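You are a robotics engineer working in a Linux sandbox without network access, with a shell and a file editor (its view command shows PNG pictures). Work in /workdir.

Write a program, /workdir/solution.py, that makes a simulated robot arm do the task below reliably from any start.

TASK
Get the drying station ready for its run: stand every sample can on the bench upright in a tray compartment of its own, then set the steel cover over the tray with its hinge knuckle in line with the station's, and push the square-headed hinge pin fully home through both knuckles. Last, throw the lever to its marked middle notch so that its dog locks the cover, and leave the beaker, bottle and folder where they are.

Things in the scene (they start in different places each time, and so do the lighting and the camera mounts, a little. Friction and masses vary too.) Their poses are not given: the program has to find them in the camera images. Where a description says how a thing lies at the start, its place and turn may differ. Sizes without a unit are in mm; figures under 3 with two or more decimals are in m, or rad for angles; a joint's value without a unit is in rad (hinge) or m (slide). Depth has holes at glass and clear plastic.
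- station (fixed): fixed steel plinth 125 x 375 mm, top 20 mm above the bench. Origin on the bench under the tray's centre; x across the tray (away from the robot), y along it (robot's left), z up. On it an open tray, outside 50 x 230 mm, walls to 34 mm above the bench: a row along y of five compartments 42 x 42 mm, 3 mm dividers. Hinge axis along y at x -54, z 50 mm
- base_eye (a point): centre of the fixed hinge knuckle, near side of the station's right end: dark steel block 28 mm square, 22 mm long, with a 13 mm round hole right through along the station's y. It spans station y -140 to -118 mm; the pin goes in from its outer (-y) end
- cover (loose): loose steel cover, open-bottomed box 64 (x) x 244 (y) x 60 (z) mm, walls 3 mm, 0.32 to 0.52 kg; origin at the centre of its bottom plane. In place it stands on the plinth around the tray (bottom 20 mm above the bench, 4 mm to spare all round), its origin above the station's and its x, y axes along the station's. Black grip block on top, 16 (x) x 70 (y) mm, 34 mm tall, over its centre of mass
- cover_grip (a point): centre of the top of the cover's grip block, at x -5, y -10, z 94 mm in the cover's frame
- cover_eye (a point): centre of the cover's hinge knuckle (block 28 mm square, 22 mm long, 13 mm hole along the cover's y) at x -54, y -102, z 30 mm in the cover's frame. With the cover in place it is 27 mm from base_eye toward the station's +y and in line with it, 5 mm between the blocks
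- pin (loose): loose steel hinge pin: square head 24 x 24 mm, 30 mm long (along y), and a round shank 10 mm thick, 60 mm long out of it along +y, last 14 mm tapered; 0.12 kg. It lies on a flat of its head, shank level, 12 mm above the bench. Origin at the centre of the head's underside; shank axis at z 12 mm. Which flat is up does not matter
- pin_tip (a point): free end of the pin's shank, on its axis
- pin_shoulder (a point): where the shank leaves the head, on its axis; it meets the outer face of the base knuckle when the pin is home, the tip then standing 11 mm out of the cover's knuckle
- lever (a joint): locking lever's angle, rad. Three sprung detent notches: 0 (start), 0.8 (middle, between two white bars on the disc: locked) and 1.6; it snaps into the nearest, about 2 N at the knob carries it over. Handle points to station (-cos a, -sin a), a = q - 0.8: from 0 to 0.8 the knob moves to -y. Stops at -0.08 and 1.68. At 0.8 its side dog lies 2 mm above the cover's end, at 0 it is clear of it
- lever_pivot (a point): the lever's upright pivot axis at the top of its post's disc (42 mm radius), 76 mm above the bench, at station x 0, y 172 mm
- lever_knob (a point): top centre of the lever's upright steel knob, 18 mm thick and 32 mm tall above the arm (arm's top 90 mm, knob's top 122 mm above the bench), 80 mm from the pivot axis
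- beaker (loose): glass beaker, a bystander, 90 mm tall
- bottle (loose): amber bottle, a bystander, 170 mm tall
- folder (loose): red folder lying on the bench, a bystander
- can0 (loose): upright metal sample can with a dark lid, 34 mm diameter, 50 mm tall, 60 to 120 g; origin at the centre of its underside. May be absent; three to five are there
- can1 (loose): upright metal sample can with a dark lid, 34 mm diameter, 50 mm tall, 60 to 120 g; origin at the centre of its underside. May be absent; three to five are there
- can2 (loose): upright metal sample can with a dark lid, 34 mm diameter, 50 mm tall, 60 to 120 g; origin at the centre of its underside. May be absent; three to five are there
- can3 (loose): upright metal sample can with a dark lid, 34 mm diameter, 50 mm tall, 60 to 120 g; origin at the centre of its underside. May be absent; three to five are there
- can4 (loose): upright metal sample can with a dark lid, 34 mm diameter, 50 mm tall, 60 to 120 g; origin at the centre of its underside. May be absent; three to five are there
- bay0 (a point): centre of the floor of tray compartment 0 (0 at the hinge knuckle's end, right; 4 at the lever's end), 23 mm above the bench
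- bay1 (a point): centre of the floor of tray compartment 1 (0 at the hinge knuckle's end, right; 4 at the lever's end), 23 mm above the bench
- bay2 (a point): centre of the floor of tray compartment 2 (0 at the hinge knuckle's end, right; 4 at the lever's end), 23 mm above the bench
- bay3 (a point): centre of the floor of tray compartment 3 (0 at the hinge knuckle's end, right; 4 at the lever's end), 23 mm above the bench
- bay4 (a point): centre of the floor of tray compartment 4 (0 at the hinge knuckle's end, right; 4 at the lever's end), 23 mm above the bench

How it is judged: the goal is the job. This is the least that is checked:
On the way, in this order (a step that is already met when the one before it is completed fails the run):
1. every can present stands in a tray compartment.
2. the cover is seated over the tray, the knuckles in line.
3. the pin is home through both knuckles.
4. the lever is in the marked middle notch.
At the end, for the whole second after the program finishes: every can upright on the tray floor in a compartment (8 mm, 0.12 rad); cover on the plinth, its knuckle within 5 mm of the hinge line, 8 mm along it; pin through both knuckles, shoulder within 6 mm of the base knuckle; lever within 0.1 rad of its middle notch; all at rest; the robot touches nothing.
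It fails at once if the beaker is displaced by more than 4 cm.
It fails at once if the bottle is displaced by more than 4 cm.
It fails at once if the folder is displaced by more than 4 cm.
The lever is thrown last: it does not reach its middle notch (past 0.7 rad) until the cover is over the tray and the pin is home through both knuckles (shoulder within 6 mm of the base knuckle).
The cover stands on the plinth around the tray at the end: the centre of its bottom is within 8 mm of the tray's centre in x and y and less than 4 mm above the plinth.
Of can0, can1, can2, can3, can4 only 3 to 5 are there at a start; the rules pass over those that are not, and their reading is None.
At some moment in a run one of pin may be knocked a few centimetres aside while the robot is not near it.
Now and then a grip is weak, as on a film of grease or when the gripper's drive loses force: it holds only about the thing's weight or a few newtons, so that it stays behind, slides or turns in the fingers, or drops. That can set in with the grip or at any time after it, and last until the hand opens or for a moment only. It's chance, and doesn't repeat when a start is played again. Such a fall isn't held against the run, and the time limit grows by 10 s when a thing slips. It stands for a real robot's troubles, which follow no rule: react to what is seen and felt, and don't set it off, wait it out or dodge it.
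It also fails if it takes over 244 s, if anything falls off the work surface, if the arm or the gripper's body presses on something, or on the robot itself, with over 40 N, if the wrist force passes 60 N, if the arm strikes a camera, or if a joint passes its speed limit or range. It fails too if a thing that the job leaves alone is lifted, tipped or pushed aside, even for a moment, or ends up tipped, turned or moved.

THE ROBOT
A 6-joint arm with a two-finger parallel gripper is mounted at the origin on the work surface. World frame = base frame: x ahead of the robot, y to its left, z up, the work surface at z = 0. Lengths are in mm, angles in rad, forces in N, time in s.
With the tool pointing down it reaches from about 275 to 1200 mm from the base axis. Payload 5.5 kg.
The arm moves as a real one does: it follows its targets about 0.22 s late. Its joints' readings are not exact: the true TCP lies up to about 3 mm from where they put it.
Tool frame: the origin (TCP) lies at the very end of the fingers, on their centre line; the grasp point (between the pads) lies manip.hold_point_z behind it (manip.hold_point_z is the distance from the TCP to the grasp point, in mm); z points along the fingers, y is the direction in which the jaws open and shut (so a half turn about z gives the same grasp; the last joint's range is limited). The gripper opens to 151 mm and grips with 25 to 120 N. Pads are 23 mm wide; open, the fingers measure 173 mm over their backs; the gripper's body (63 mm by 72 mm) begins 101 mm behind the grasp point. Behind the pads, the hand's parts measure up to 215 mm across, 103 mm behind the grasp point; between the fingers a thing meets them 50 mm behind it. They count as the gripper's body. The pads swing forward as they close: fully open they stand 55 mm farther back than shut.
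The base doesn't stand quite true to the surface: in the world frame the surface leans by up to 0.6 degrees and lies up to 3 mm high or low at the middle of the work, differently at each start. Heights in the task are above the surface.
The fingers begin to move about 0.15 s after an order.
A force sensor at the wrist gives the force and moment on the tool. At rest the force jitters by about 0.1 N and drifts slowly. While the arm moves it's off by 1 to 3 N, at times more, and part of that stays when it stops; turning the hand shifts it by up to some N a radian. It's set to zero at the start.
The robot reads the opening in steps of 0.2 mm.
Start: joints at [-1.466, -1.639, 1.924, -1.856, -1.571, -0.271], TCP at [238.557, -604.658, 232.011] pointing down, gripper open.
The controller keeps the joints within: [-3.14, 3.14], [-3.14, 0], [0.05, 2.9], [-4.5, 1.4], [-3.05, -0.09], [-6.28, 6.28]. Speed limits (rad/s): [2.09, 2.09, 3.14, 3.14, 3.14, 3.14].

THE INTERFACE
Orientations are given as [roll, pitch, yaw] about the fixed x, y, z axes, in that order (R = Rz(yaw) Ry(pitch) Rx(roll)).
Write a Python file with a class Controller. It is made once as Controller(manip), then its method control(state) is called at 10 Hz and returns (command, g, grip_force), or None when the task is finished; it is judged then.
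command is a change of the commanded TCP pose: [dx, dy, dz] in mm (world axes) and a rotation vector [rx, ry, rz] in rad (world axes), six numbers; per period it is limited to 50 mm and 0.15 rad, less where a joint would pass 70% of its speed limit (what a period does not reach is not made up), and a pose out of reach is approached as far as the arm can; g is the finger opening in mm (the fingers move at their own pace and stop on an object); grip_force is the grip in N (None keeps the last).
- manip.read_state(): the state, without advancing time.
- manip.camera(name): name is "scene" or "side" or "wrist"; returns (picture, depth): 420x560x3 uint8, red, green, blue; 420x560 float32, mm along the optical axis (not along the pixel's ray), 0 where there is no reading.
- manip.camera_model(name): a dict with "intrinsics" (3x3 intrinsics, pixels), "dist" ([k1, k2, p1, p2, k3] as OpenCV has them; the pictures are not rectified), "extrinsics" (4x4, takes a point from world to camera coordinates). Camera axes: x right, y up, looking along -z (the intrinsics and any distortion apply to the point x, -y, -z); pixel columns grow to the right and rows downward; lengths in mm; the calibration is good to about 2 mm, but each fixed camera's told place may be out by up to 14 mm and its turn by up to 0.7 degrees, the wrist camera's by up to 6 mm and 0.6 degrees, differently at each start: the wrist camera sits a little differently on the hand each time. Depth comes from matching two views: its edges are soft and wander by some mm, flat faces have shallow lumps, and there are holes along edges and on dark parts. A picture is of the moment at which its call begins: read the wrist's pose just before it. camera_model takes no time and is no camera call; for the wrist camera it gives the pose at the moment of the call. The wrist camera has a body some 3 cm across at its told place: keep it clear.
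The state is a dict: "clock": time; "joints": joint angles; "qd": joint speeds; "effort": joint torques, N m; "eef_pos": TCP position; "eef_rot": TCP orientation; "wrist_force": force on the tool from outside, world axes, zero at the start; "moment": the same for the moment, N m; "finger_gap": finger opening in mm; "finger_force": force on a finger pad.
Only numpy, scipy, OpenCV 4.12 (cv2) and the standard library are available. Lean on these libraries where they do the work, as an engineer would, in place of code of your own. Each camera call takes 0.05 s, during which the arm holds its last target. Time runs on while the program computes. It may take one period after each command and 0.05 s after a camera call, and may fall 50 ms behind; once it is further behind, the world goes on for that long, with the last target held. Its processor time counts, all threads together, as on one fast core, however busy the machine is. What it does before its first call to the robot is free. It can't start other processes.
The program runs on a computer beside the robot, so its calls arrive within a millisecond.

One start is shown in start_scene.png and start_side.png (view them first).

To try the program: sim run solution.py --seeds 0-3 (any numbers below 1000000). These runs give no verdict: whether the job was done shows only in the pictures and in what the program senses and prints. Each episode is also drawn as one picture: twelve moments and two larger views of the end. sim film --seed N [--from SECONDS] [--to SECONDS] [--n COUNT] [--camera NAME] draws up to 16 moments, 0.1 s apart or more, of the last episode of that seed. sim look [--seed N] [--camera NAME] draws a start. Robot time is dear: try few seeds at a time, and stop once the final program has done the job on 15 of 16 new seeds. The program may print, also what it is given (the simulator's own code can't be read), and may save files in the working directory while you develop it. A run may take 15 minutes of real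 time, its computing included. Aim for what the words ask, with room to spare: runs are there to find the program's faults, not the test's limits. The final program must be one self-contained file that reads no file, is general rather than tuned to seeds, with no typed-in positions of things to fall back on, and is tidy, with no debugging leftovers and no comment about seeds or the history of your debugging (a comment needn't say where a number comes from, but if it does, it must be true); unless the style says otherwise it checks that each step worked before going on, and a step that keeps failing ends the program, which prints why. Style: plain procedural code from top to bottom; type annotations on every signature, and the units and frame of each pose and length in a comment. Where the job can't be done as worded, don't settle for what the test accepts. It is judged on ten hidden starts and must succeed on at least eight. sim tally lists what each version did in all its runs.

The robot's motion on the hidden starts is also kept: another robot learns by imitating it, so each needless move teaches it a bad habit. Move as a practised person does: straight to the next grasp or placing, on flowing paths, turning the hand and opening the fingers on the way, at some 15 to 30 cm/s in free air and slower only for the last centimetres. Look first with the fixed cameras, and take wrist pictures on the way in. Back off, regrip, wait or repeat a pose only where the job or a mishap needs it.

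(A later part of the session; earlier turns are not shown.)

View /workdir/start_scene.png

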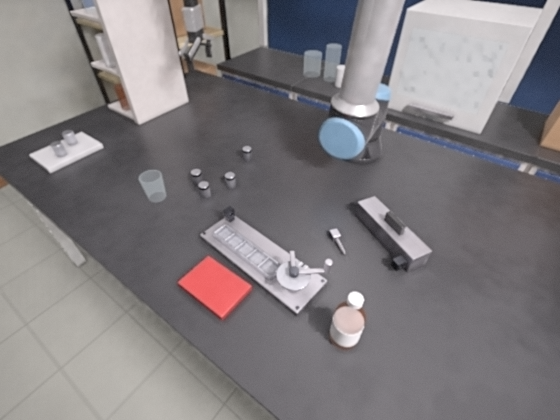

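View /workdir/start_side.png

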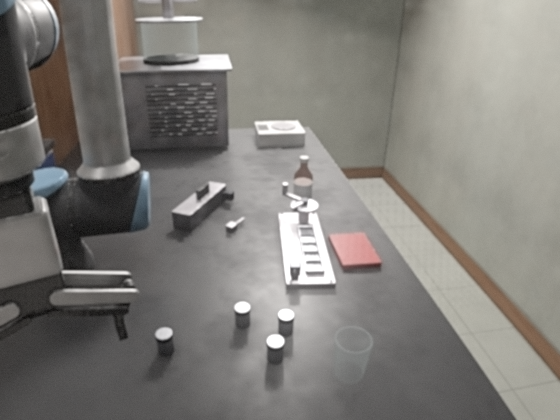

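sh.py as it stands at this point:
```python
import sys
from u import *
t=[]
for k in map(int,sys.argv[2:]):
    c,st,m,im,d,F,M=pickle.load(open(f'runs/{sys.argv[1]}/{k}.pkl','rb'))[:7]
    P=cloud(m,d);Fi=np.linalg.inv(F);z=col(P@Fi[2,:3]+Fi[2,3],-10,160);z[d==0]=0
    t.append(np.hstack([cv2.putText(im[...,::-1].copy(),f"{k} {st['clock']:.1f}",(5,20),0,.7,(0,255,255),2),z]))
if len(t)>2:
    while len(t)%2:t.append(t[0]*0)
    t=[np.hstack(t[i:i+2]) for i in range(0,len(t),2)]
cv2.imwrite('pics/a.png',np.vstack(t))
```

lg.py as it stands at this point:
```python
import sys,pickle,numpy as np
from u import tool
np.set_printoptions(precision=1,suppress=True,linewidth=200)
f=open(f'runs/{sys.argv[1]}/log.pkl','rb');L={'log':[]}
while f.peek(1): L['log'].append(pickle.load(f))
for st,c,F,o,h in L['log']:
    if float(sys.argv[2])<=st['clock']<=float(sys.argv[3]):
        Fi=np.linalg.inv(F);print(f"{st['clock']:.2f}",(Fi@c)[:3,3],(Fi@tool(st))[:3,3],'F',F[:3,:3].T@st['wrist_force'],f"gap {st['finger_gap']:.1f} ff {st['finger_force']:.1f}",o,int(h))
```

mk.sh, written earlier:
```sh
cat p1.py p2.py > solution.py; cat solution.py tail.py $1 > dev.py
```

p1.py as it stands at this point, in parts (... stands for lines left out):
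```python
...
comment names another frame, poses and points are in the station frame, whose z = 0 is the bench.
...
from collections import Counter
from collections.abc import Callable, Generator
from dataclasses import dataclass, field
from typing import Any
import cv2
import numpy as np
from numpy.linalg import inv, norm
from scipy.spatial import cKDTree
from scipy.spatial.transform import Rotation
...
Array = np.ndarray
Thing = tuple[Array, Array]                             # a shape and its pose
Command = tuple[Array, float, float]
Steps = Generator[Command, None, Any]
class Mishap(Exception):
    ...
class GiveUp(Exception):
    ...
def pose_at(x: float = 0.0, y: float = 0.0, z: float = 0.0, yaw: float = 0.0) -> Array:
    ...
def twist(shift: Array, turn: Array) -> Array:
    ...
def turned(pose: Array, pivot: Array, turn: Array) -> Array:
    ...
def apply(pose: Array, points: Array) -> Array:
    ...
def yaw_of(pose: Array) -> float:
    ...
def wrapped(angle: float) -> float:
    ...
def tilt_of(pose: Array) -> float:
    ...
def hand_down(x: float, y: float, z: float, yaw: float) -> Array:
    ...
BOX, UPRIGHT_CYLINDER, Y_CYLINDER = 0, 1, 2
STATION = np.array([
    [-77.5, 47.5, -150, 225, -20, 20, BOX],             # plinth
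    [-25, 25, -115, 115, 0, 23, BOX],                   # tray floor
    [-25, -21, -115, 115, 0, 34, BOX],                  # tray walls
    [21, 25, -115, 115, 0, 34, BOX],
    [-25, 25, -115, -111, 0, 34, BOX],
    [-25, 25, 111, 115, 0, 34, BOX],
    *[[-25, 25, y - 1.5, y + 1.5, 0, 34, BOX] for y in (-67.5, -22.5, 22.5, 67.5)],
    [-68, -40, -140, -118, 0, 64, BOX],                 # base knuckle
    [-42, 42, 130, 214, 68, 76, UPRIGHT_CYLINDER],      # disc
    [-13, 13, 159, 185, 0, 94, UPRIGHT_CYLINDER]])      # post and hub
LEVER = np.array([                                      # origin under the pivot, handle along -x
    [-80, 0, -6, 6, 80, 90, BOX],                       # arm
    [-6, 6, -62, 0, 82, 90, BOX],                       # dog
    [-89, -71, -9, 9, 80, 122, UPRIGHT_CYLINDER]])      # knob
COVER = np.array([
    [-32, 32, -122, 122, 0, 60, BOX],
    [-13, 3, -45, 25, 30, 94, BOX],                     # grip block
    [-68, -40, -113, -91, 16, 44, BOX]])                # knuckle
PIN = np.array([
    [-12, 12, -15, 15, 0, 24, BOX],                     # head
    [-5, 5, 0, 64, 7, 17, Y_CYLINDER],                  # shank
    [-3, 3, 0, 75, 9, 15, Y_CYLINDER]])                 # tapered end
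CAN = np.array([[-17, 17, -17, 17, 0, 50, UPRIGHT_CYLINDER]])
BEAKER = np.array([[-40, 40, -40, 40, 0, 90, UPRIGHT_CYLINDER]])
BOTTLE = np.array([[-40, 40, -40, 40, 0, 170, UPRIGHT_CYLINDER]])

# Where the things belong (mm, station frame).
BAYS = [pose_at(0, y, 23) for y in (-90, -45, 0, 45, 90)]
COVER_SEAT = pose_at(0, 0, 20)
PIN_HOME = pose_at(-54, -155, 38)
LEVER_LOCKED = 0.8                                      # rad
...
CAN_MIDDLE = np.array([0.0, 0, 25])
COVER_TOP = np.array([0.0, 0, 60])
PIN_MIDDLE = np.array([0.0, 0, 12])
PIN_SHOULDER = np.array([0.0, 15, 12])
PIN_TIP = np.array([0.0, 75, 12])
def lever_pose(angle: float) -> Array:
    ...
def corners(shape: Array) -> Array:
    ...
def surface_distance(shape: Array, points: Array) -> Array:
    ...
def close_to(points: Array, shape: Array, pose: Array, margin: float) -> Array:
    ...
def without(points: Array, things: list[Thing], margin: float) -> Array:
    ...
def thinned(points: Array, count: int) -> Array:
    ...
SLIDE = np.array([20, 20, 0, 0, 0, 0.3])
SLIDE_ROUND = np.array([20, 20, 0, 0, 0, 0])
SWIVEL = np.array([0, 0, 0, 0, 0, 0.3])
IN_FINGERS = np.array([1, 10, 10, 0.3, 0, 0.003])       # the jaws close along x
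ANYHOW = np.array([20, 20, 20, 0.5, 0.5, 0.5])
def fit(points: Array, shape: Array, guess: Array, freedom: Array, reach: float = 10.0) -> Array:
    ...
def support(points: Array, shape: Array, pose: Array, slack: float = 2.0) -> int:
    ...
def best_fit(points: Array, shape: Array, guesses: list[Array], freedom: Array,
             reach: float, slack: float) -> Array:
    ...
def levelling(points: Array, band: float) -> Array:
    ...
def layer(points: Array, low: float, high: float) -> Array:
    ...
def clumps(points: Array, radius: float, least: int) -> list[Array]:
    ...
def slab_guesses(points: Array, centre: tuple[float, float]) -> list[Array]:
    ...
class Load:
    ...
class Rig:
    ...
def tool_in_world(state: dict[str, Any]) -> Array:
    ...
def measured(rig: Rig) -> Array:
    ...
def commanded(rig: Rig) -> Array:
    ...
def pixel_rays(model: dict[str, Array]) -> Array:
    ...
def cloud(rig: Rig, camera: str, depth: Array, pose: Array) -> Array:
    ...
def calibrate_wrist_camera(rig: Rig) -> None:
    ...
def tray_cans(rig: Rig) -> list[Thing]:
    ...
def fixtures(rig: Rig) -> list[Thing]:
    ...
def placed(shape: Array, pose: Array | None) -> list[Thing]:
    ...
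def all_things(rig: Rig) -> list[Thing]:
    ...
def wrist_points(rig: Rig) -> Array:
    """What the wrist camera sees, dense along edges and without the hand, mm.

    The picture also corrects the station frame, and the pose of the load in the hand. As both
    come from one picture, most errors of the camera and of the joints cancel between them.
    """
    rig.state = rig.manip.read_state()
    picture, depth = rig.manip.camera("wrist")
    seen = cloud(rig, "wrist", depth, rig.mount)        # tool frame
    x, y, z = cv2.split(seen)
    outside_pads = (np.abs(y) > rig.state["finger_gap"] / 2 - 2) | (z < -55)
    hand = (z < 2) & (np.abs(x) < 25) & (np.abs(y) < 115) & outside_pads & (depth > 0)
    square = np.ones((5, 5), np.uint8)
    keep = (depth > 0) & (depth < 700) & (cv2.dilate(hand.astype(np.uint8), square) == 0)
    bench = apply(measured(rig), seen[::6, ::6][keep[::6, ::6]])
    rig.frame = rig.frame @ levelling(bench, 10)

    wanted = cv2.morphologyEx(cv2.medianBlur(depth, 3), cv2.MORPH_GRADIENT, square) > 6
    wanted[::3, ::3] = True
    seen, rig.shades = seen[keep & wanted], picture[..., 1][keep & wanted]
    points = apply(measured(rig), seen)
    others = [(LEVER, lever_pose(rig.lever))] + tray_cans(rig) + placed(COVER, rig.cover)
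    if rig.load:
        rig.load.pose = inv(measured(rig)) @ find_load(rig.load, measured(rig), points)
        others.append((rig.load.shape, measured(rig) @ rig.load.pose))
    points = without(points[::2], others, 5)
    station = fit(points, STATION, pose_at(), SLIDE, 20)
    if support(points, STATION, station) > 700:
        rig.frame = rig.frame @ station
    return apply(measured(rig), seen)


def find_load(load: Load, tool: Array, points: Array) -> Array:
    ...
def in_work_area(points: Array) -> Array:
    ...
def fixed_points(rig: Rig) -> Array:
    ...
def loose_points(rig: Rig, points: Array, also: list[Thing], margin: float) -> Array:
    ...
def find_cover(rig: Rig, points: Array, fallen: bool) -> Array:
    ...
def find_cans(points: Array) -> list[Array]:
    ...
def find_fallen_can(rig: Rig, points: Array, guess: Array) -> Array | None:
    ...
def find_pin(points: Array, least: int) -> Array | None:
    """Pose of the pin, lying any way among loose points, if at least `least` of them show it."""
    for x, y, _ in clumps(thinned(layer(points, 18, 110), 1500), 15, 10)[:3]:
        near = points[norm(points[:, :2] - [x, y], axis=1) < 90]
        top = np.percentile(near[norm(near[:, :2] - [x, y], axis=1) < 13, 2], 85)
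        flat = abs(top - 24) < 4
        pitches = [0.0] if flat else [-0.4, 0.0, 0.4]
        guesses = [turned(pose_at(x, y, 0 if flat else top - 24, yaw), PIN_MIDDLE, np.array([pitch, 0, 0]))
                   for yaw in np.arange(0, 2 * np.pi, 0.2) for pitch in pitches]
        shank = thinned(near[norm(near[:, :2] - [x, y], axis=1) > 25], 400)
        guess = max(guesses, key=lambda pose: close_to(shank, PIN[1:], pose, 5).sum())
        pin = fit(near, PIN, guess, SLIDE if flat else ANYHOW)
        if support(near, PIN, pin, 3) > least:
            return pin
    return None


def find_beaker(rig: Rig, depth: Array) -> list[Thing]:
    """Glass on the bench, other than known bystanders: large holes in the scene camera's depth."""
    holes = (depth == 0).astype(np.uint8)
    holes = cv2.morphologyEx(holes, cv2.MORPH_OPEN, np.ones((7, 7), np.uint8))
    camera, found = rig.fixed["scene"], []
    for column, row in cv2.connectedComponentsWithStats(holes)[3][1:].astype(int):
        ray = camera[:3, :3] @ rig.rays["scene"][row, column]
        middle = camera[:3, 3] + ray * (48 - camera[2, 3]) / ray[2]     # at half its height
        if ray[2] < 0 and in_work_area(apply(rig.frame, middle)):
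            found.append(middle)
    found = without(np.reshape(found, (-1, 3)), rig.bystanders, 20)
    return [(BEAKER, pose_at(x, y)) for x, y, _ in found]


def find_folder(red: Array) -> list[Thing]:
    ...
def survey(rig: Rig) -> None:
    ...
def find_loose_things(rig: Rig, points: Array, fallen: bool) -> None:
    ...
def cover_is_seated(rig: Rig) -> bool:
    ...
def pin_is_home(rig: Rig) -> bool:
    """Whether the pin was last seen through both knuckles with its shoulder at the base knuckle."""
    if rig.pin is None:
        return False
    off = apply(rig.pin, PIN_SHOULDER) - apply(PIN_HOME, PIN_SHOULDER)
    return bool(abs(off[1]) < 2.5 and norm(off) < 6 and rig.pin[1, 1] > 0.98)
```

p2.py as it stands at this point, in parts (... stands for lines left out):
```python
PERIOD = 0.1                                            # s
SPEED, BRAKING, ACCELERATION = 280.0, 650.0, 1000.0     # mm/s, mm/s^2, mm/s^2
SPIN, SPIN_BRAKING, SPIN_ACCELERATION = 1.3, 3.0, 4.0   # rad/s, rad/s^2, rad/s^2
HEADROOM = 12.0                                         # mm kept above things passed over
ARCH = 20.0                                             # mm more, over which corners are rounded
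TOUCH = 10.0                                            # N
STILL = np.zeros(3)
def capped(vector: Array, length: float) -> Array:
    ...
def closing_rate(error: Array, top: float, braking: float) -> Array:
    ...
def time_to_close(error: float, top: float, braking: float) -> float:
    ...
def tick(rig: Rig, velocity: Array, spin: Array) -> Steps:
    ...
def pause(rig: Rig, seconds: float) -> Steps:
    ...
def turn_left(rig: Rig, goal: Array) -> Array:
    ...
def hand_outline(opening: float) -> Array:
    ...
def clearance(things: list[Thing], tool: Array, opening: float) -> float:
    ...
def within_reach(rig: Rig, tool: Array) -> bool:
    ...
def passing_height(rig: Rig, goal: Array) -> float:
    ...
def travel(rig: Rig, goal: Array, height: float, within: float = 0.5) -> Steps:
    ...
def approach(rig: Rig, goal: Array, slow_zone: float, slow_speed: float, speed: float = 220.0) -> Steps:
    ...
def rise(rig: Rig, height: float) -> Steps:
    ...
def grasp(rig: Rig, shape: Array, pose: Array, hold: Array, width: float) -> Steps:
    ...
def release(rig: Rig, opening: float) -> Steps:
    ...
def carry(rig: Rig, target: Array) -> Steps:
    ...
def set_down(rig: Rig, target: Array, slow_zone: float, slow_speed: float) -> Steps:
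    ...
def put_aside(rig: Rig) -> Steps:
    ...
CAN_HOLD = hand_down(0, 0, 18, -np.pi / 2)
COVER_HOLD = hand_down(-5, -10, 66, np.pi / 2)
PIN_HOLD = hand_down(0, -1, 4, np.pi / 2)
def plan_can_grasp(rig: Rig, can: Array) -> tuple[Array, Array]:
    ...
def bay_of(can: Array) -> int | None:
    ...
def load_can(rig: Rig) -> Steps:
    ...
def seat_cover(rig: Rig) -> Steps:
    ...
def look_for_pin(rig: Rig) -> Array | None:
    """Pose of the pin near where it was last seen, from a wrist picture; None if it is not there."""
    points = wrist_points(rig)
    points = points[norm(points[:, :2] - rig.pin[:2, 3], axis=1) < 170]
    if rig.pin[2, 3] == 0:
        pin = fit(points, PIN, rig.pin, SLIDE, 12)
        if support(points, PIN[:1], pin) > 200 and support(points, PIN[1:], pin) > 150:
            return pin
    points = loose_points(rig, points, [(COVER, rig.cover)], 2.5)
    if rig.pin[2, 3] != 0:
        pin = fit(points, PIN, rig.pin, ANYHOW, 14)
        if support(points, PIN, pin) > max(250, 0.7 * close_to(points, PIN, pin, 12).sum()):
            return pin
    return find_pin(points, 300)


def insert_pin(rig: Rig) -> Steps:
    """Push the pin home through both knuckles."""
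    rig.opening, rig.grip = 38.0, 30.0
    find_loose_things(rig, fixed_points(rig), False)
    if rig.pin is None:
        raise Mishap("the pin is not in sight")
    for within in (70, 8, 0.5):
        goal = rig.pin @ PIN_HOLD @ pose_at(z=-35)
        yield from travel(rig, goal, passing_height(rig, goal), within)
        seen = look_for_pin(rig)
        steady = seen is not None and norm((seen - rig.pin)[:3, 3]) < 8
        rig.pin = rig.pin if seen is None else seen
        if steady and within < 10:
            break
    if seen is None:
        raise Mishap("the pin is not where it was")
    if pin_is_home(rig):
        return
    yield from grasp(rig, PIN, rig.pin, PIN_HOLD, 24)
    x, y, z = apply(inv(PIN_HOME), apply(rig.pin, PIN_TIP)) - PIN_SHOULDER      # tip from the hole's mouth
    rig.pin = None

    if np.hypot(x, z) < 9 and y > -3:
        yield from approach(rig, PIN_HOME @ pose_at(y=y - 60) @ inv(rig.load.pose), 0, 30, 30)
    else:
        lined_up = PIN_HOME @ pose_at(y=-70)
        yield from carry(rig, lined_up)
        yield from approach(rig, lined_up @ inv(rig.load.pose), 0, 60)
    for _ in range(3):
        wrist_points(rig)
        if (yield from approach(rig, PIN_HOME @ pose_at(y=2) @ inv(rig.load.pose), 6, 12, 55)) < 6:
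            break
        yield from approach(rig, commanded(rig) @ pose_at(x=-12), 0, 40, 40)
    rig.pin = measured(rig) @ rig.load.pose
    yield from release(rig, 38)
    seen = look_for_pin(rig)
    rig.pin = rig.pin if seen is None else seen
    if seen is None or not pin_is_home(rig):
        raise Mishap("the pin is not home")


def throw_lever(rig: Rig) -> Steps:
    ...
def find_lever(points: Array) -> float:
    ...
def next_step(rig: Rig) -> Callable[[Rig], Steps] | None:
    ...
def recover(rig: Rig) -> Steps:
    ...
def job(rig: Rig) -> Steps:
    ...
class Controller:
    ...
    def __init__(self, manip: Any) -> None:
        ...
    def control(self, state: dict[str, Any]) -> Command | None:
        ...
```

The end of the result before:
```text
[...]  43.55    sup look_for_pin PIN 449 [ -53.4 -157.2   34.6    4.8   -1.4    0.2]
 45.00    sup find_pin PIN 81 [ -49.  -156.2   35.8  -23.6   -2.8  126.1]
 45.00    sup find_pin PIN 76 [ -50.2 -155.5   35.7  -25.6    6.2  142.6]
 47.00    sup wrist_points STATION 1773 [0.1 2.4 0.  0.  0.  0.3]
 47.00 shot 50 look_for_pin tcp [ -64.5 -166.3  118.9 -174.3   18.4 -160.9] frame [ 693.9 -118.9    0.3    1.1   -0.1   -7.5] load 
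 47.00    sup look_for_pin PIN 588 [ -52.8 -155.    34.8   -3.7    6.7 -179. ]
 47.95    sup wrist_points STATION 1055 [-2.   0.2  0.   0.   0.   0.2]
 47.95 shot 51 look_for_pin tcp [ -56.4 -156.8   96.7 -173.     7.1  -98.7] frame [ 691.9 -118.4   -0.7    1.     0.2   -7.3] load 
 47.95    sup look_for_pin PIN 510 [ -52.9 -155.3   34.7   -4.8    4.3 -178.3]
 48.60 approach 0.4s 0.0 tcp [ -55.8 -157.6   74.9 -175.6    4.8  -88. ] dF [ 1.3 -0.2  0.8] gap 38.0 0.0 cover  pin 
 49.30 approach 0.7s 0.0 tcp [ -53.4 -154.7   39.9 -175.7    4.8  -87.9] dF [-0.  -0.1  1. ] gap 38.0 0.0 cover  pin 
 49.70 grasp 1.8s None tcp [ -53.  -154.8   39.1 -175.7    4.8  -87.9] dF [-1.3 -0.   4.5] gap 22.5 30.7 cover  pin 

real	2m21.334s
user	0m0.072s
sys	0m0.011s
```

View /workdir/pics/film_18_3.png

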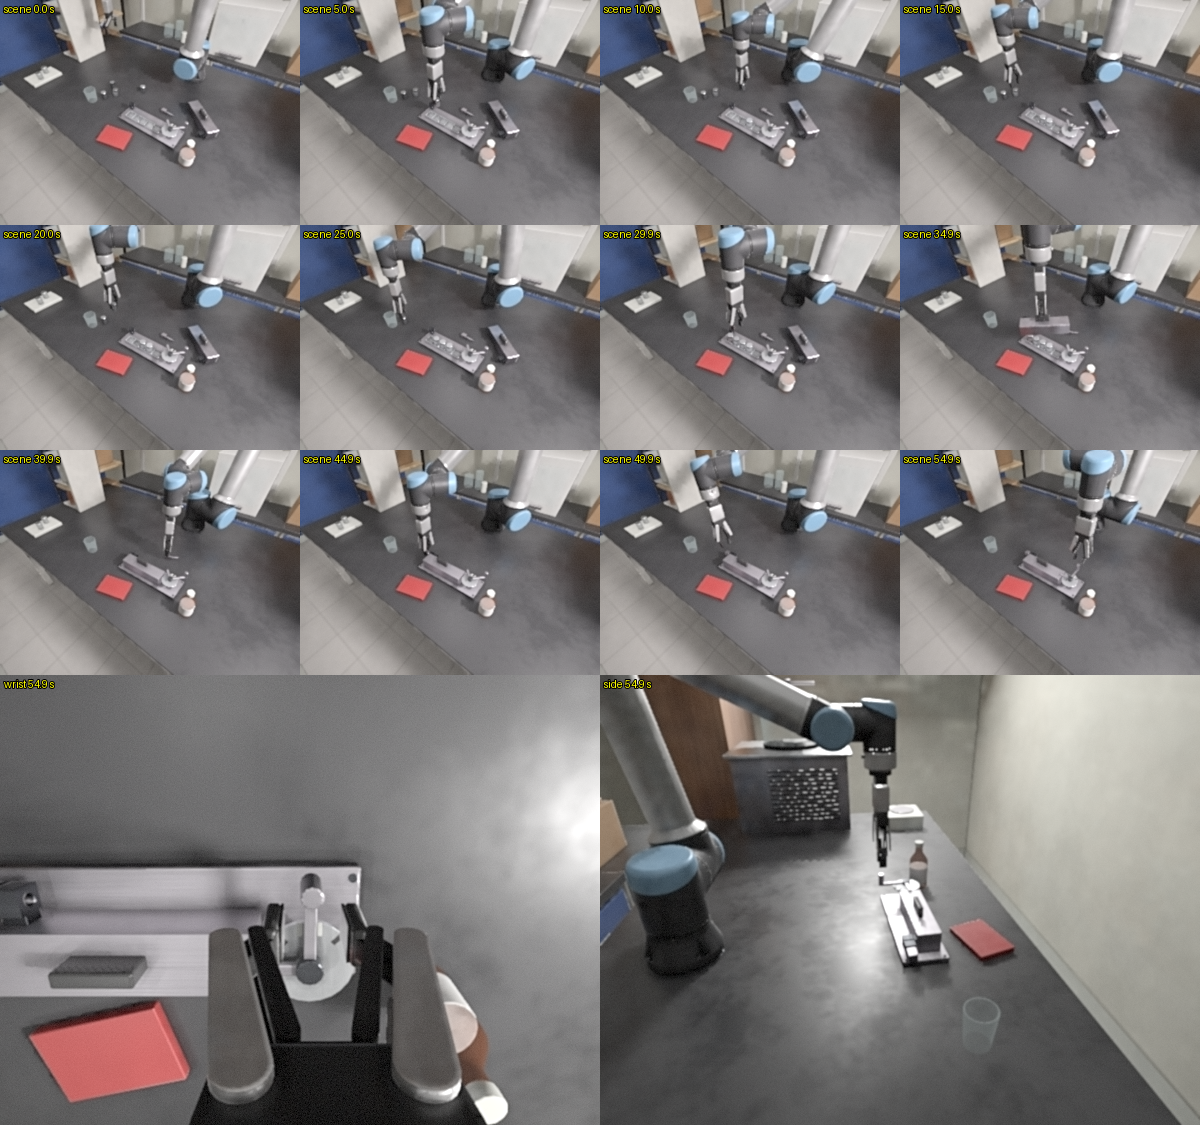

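```bash
cd /workdir; python3 sh.py 1129812 32 33 34 42 43 44 45 28; python3 lg.py 1129812 41.3 43.7
```

View /workdir/pics/a.png

```text
41.30 [ -54.2 -225.7   43.1] [ -54.4 -225.6   45.9] F [-0.3  0.1 -1.5] gap 22.5 ff 30.7 0.0 1
41.40 [ -54.2 -225.7   43.1] [ -54.3 -225.6   44.2] F [-0.4  0.3 -1.2] gap 22.5 ff 30.7 0.0 1
41.55 [ -56.8 -221.8   43.4] [ -57.1 -227.    43.6] F [ 0.  -0.9 -1.1] gap 22.5 ff 30.7 0.0 1
41.65 [ -56.6 -216.3   43.4] [ -57.  -225.    43.4] F [-0.2 -0.3 -1.1] gap 22.5 ff 30.7 0.0 1
41.75 [ -56.4 -210.8   43.3] [ -56.9 -221.3   43.3] F [-0.6  0.2 -1.3] gap 22.5 ff 30.7 0.0 1
41.85 [ -56.1 -205.3   43.3] [ -56.7 -216.5   43.3] F [-0.6  0.1 -1.6] gap 22.5 ff 30.7 0.0 1
41.95 [ -55.9 -199.8   43.3] [ -56.5 -211.3   43.2] F [-0.1  0.2 -1.1] gap 22.5 ff 30.7 0.0 1
42.05 [ -55.7 -194.3   43.3] [ -56.2 -206.    43.2] F [-0.5  0.2 -1.1] gap 22.5 ff 30.7 0.0 1
42.15 [ -55.5 -188.8   43.3] [ -56.  -200.5   43.2] F [-0.2 -0.1 -1.5] gap 22.5 ff 30.7 0.0 1
42.25 [ -55.3 -183.3   43.3] [ -55.8 -195.    43.2] F [ 0.1 -0.4 -1. ] gap 22.5 ff 30.7 0.0 1
42.35 [ -55.  -177.8   43.2] [ -55.6 -189.6   43.2] F [ 0.1 -0.4 -1.1] gap 22.5 ff 30.7 0.0 1
42.45 [ -54.8 -172.3   43.2] [ -55.3 -184.1   43.2] F [-0.3 -0.  -0.9] gap 22.5 ff 30.7 0.0 1
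42.55 [ -54.6 -166.8   43.2] [ -55.1 -178.6   43.1] F [-0.2 -0.2 -0.9] gap 22.5 ff 30.7 0.0 1
42.65 [ -54.4 -161.3   43.2] [ -54.9 -173.1   43.1] F [-0.1 -0.7 -1.4] gap 22.5 ff 30.7 0.0 1
42.75 [ -54.2 -158.2   43.2] [ -54.7 -167.7   43.1] F [-0.5  0.6 -1.3] gap 22.5 ff 30.7 0.0 1
42.85 [ -54.2 -157.    43.2] [ -54.5 -163.1   43.1] F [-0.3  0.3 -1.1] gap 22.5 ff 30.7 0.0 1
42.95 [ -54.1 -155.8   43.2] [ -54.4 -159.9   43.1] F [-0.   0.  -1.1] gap 22.5 ff 30.7 0.0 1
43.05 [ -54.1 -154.6   43.2] [ -54.3 -157.8   43.1] F [-0.3  0.1 -1.2] gap 22.5 ff 30.7 0.0 1
43.15 [ -54.1 -154.    43.2] [ -54.3 -156.2   43. ] F [-0.7  0.1 -0.9] gap 22.5 ff 30.7 0.0 1
43.25 [ -54.1 -154.    43.2] [ -54.3 -155.1   43. ] F [-0.8 -0.1 -1.3] gap 22.5 ff 30.7 0.0 1
43.35 [ -54.1 -154.    43.2] [ -54.2 -154.9   43.1] F [-1.1 -5.3 -2.4] gap 22.5 ff 30.5 38 0
43.45 [ -54.1 -154.    43.2] [ -54.2 -154.5   43.1] F [-0.3  0.8  0.1] gap 28.8 ff 0.0 38 0
43.55 [ -54.1 -154.    43.2] [ -54.1 -154.2   43.2] F [-0.2  0.1  0.2] gap 38.0 ff 0.0 38 0
43.70 [ -52.9 -154.8   43.3] [ -52.9 -154.8   43.3] F [-0.3  0.1  0.2] gap 38.0 ff 0.0 52.0 0
```

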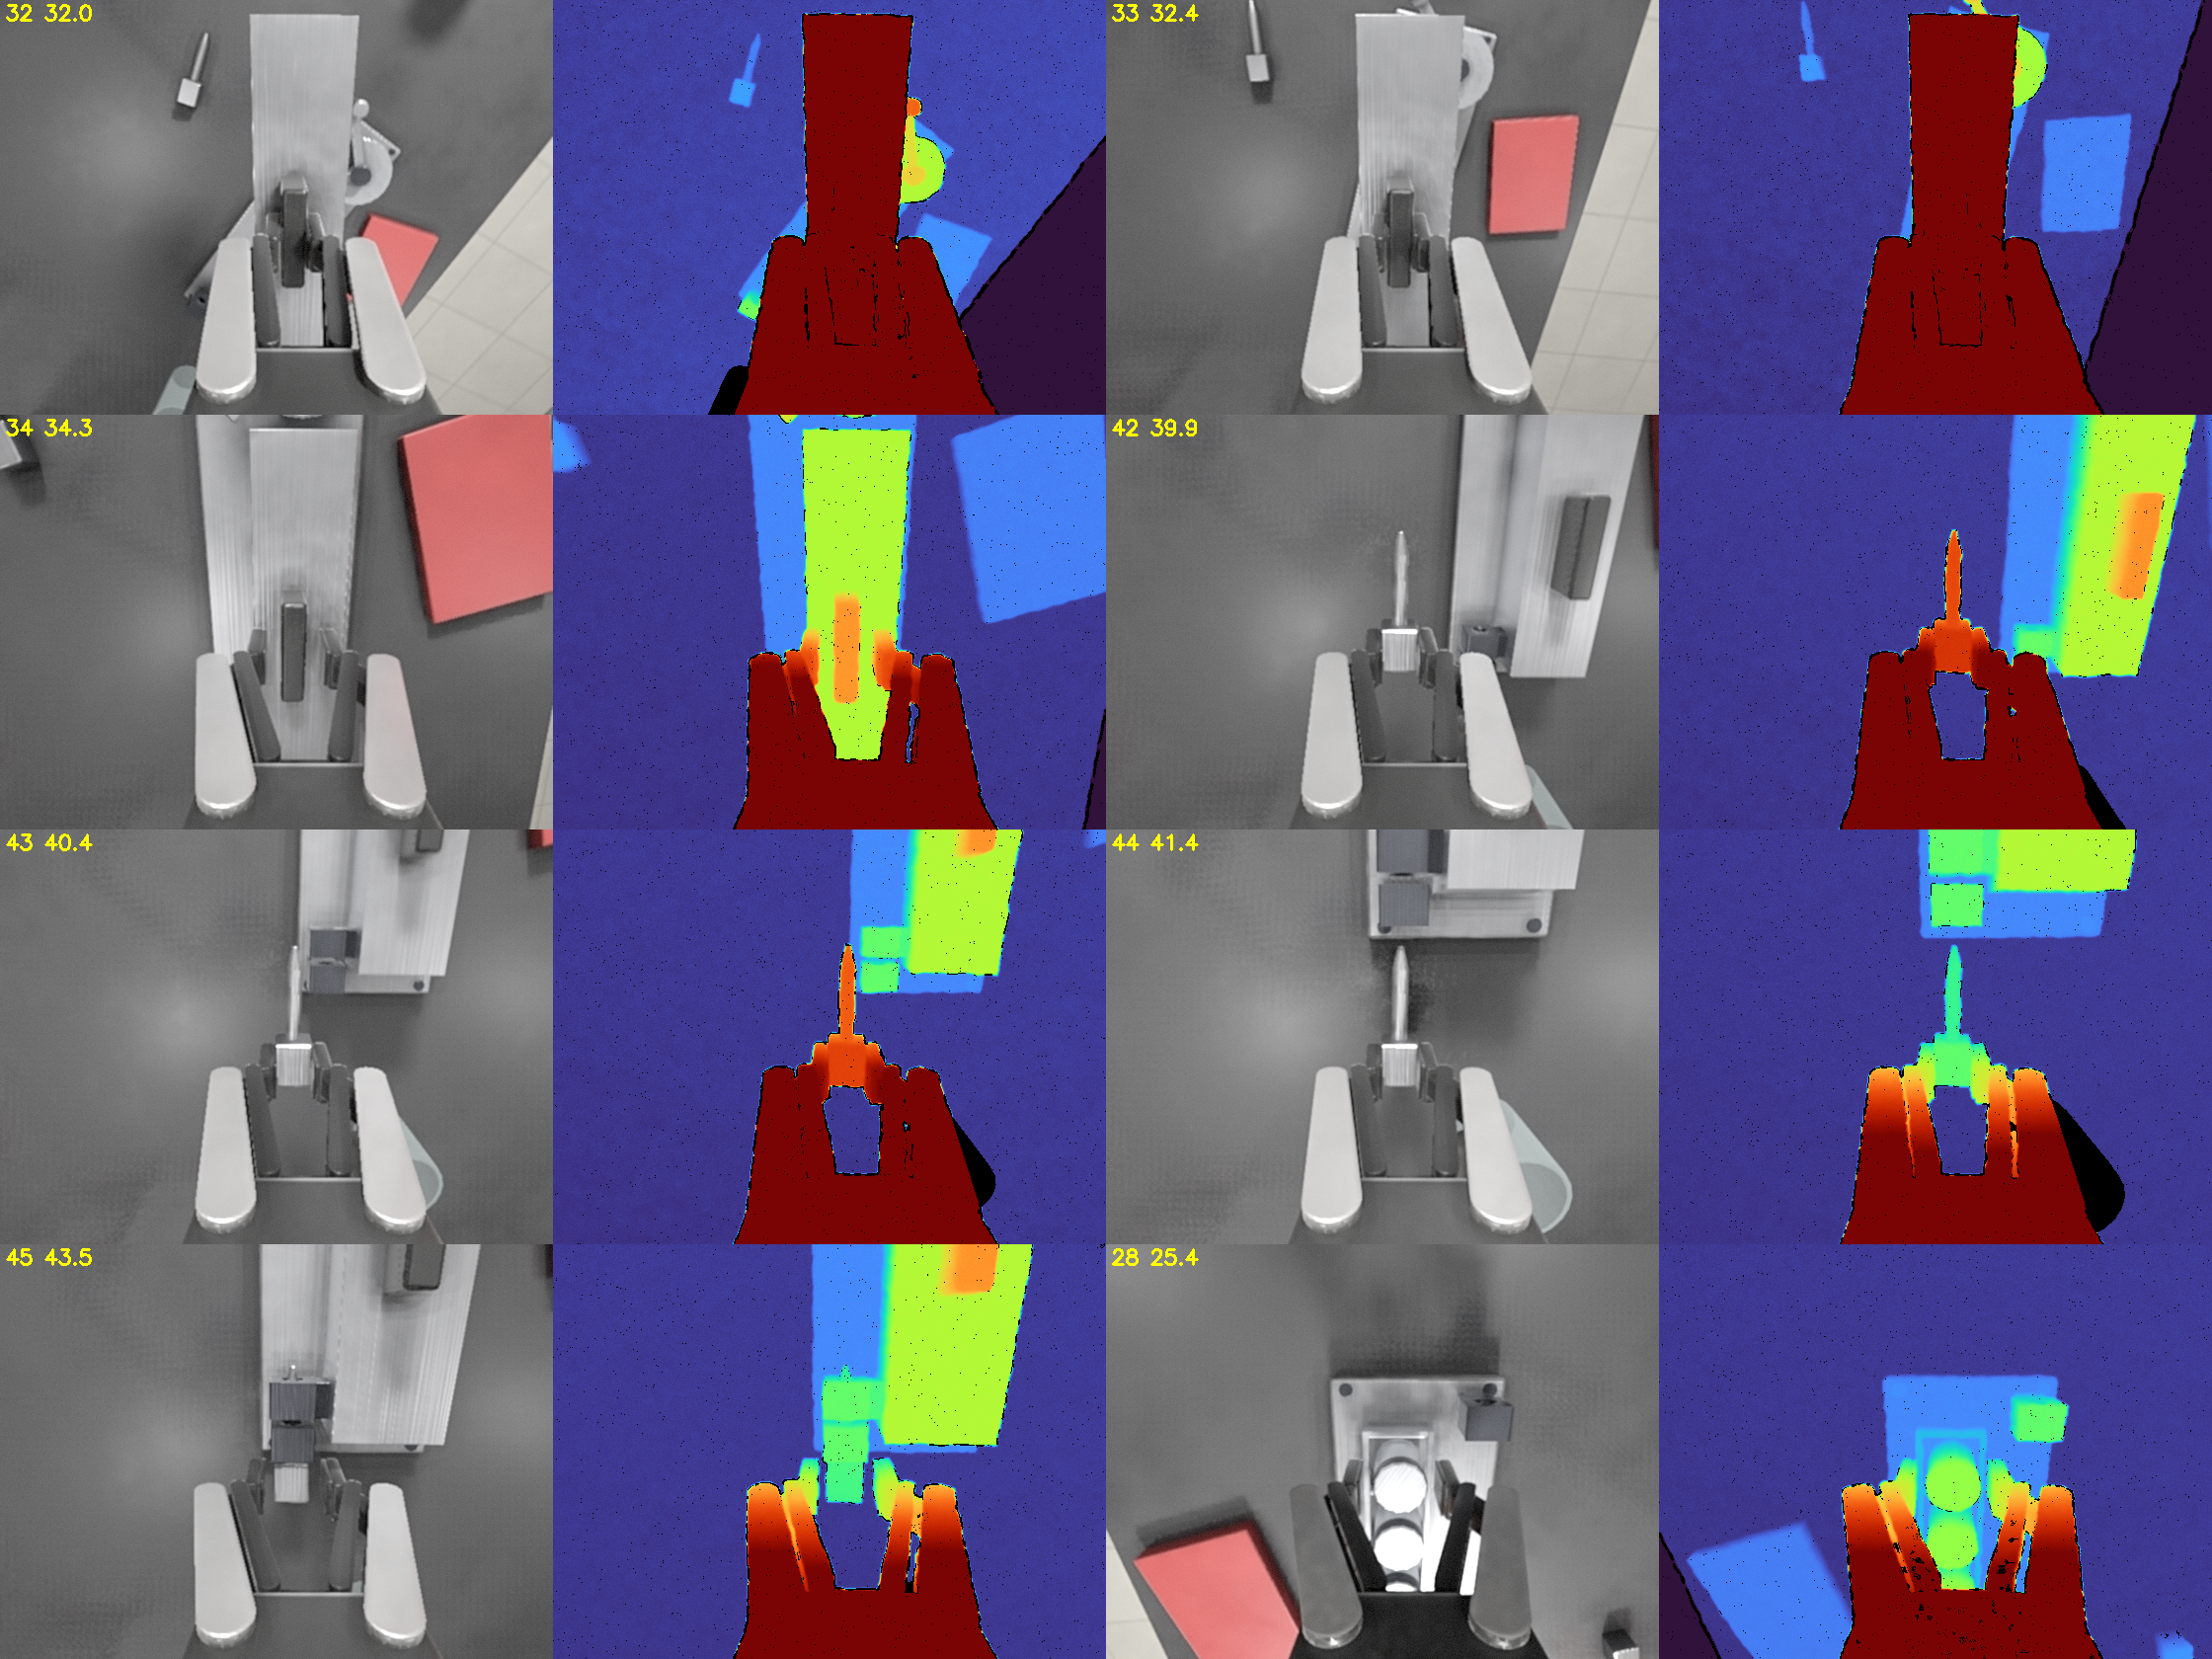

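```bash
cd /workdir; cat > ed.py <<'E'
class F:
    def __init__(s,n): s.n=n; s.s=open(n).read()
    def rep(s,a,b):
        assert s.s.count(a)==1,(a,s.s.count(a)); s.s=s.s.replace(a,b); s.save()
    def cut(s,a,b,new):
        i=s.s.index(a);j=s.s.index(b,i) if b else len(s.s); s.s=s.s[:i]+new+s.s[j:]; s.save()
    def save(s): open(s.n,'w').write(s.s)
E
python3 - <<'E'
from ed import F
p=F('p1.py');q=F('p2.py')
p.rep('''BOTTLE = np.array([[-40, 40, -40, 40, 0, 170, UPRIGHT_CYLINDER]])''','''BOTTLE = np.array([[-40, 40, -40, 40, 0, 135, UPRIGHT_CYLINDER],
                   [-20, 20, -20, 20, 0, 170, UPRIGHT_CYLINDER]])''')
p.rep("SWIVEL =","DRIFT = np.array([0.3, 0.3, 0, 0, 0, 0.001])\nSWIVEL =")
p.cut("    station = fit(points, STATION, pose_at(), SLIDE, 20)","    return apply(measured","""    if rig.filled:                                      # the station has been seen from close by
        rig.frame = rig.frame @ fit(points, STATION, pose_at(), DRIFT, 6)
    else:
        station = fit(points, STATION, pose_at(), SLIDE, 20)
        if support(points, STATION, station) > 1500:
            rig.frame = rig.frame @ station
""")
p.rep("points = without(points[::2], others, 5)","points = without(points[::2], others + placed(PIN, rig.pin), 5)")
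p.cut("        flat = abs(top - 24)","def find_beaker",'''        flat = abs(top - 24) < 4
        guesses = [turned(pose_at(x, y, 0 if flat else top - 24, yaw), PIN_MIDDLE, np.array([pitch, 0, 0]))
                   for yaw in np.arange(0, 2 * np.pi, 0.2) for pitch in ([0] if flat else [-0.4, 0, 0.4])]
        shank = thinned(near[norm(near[:, :2] - [x, y], axis=1) > 25], 400)
        guess = max(guesses, key=lambda pose: close_to(shank, PIN[1:], pose, 5).sum())
        pin = fit(near, PIN, guess, SLIDE if flat else ANYHOW)
        in_hole = pose_at(PIN_HOME[0, 3], y, top - 24)
        if abs(x - PIN_HOME[0, 3]) < 8 and -45 < y - PIN_HOME[1, 3] < 6 and top > 45:
            pin = fit(near, PIN, in_hole, IN_HOLE)      # the knuckles hide the shank
        if support(near, PIN, pin, 3) > least:
            return pin
    return None


''')
p.rep("ANYHOW =","IN_HOLE = np.array([3, 10, 10, 0.1, 0.1, 0.003])\nANYHOW =")
p.rep("abs(off[1]) < 2.5 and norm(off) < 6","abs(off[1]) < 4 and norm(off) < 8")
q.rep("pin = fit(points, PIN, rig.pin, ANYHOW, 14)","pin = fit(points, PIN, rig.pin, IN_HOLE, 14)")
q.rep("pose_at(y=2) @ inv","pose_at(y=2.5) @ inv")
q.rep("    if np.hypot(x, z) < 9 and y > -3:","    if np.hypot(x, z) < 10 and -3 < y < 65:")
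q.rep("    yield from release(rig, 38)\n","    yield from pause(rig, 0.1)\n    yield from release(rig, 38)\n")
E
sh mk.sh; rm -rf runs/*; time sim run dev.py --seeds 0-7
```

```text
seed 0: ran (56.25 s, 0.05 s of it while the program computed)
  peaks (forces smoothed over 0.04 s; joint_speed as a share of its limit): {'wrist_N': 15.74, 'joint_speed': 0.41}
  printed:
    key 1113531
    t 54.9 filled [4, 3, 2, 1, 0] cover [-1.1  0.  19.7 -0.1 -0.   0.4] pin [ -54.3 -157.1   34.4    3.7   -1.2   -0.1] lever 0.781 weak []
seed 1: ran (48.55 s, 0.05 s of it while the program computed)
  peaks (forces smoothed over 0.04 s; joint_speed as a share of its limit): {'wrist_N': 15.25, 'joint_speed': 0.44}
  printed:
    key 1123361
    t 47.2 filled [3, 2, 1, 0] cover [-1.5  0.1 20.2 -0.1  0.  -0.2] pin [ -54.3 -156.2   34.9    4.1    0.8    0.1] lever 0.784 weak [3.0]
seed 2: ran (49.35 s, 0.05 s of it while the program computed)
  peaks (forces smoothed over 0.04 s; joint_speed as a share of its limit): {'wrist_N': 15.67, 'joint_speed': 0.49}
  printed:
    key 1129812
    t 48.0 filled [3, 2, 1, 0] cover [-1.7  0.4 19.9 -0.1  0.1  0.3] pin [ -54.4 -156.4   34.5    4.1   -0.1    0.2] lever 0.782 weak []
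seed 3: ran (48.25 s, 0.05 s of it while the program computed)
  peaks (forces smoothed over 0.04 s; joint_speed as a share of its limit): {'wrist_N': 16.31, 'joint_speed': 0.46}
  printed:
    key 1124708
    t 46.9 filled [3, 2, 1, 0] cover [-0.6  0.2 19.9 -0.1  0.1  0.2] pin [ -54.3 -157.9   34.6    4.    -1.3    0. ] lever 0.784 weak []
seed 4: ran (44.75 s, 0.05 s of it while the program computed)
  peaks (forces smoothed over 0.04 s; joint_speed as a share of its limit): {'wrist_N': 10.5, 'joint_speed': 0.47}
  printed:
    key 1135464
    30.3 s, insert_pin: it slipped out of the fingers
    t 43.4 filled [2, 1, 0] cover [-1.3  0.5 19.8 -0.1  0.2  0.2] pin [ -54.5 -156.8   34.5    4.1   -0.2    0.1] lever 0.785 weak [30.1]
seed 5: ran (56.2 s, 0.1 s of it while the program computed)
  peaks (forces smoothed over 0.04 s; joint_speed as a share of its limit): {'wrist_N': 16.21, 'joint_speed': 0.49}
  printed:
    key 1122558
    t 54.9 filled [4, 3, 2, 1, 0] cover [-1.5  0.1 20.1 -0.1  0.   0.1] pin [ -54.5 -156.9   34.5    4.3   -0.3    0.2] lever 0.789 weak []
seed 6: ran (53.9 s)
  peaks (forces smoothed over 0.04 s; joint_speed as a share of its limit): {'wrist_N': 12.57, 'joint_speed': 0.41}
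  printed:
    key 1122398
    t 52.5 filled [4, 3, 2, 1, 0] cover [-1.6  0.3 19.9 -0.   0.3 -0.1] pin [ -54.1 -156.9   34.6    3.9   -1.1    0.2] lever 0.78 weak [5.2]
seed 7: ran (48.9 s)
  peaks (forces smoothed over 0.04 s; joint_speed as a share of its limit): {'wrist_N': 14.1, 'joint_speed': 0.4}
  printed:
    key 1100594
    t 47.5 filled [3, 2, 1, 0] cover [-1.   0.3 20.2 -0.  -0.   0.3] pin [ -53.5 -157.1   34.8    4.    -1.6    0.1] lever 0.782 weak []
seed 0 drawn, picture: /workdir/pics/film_27_0.png
seed 1 drawn, picture: /workdir/pics/film_27_1.png
seed 2 drawn, picture: /workdir/pics/film_27_2.png
seed 3 drawn, picture: /workdir/pics/film_27_3.png
seed 4 drawn, picture: /workdir/pics/film_27_4.png
seed 5 drawn, picture: /workdir/pics/film_27_5.png
seed 6 drawn, picture: /workdir/pics/film_27_6.png
seed 7 drawn, picture: /workdir/pics/film_27_7.png
8 run

real	4m29.644s
user	0m0.037s
sys	0m0.012s
```

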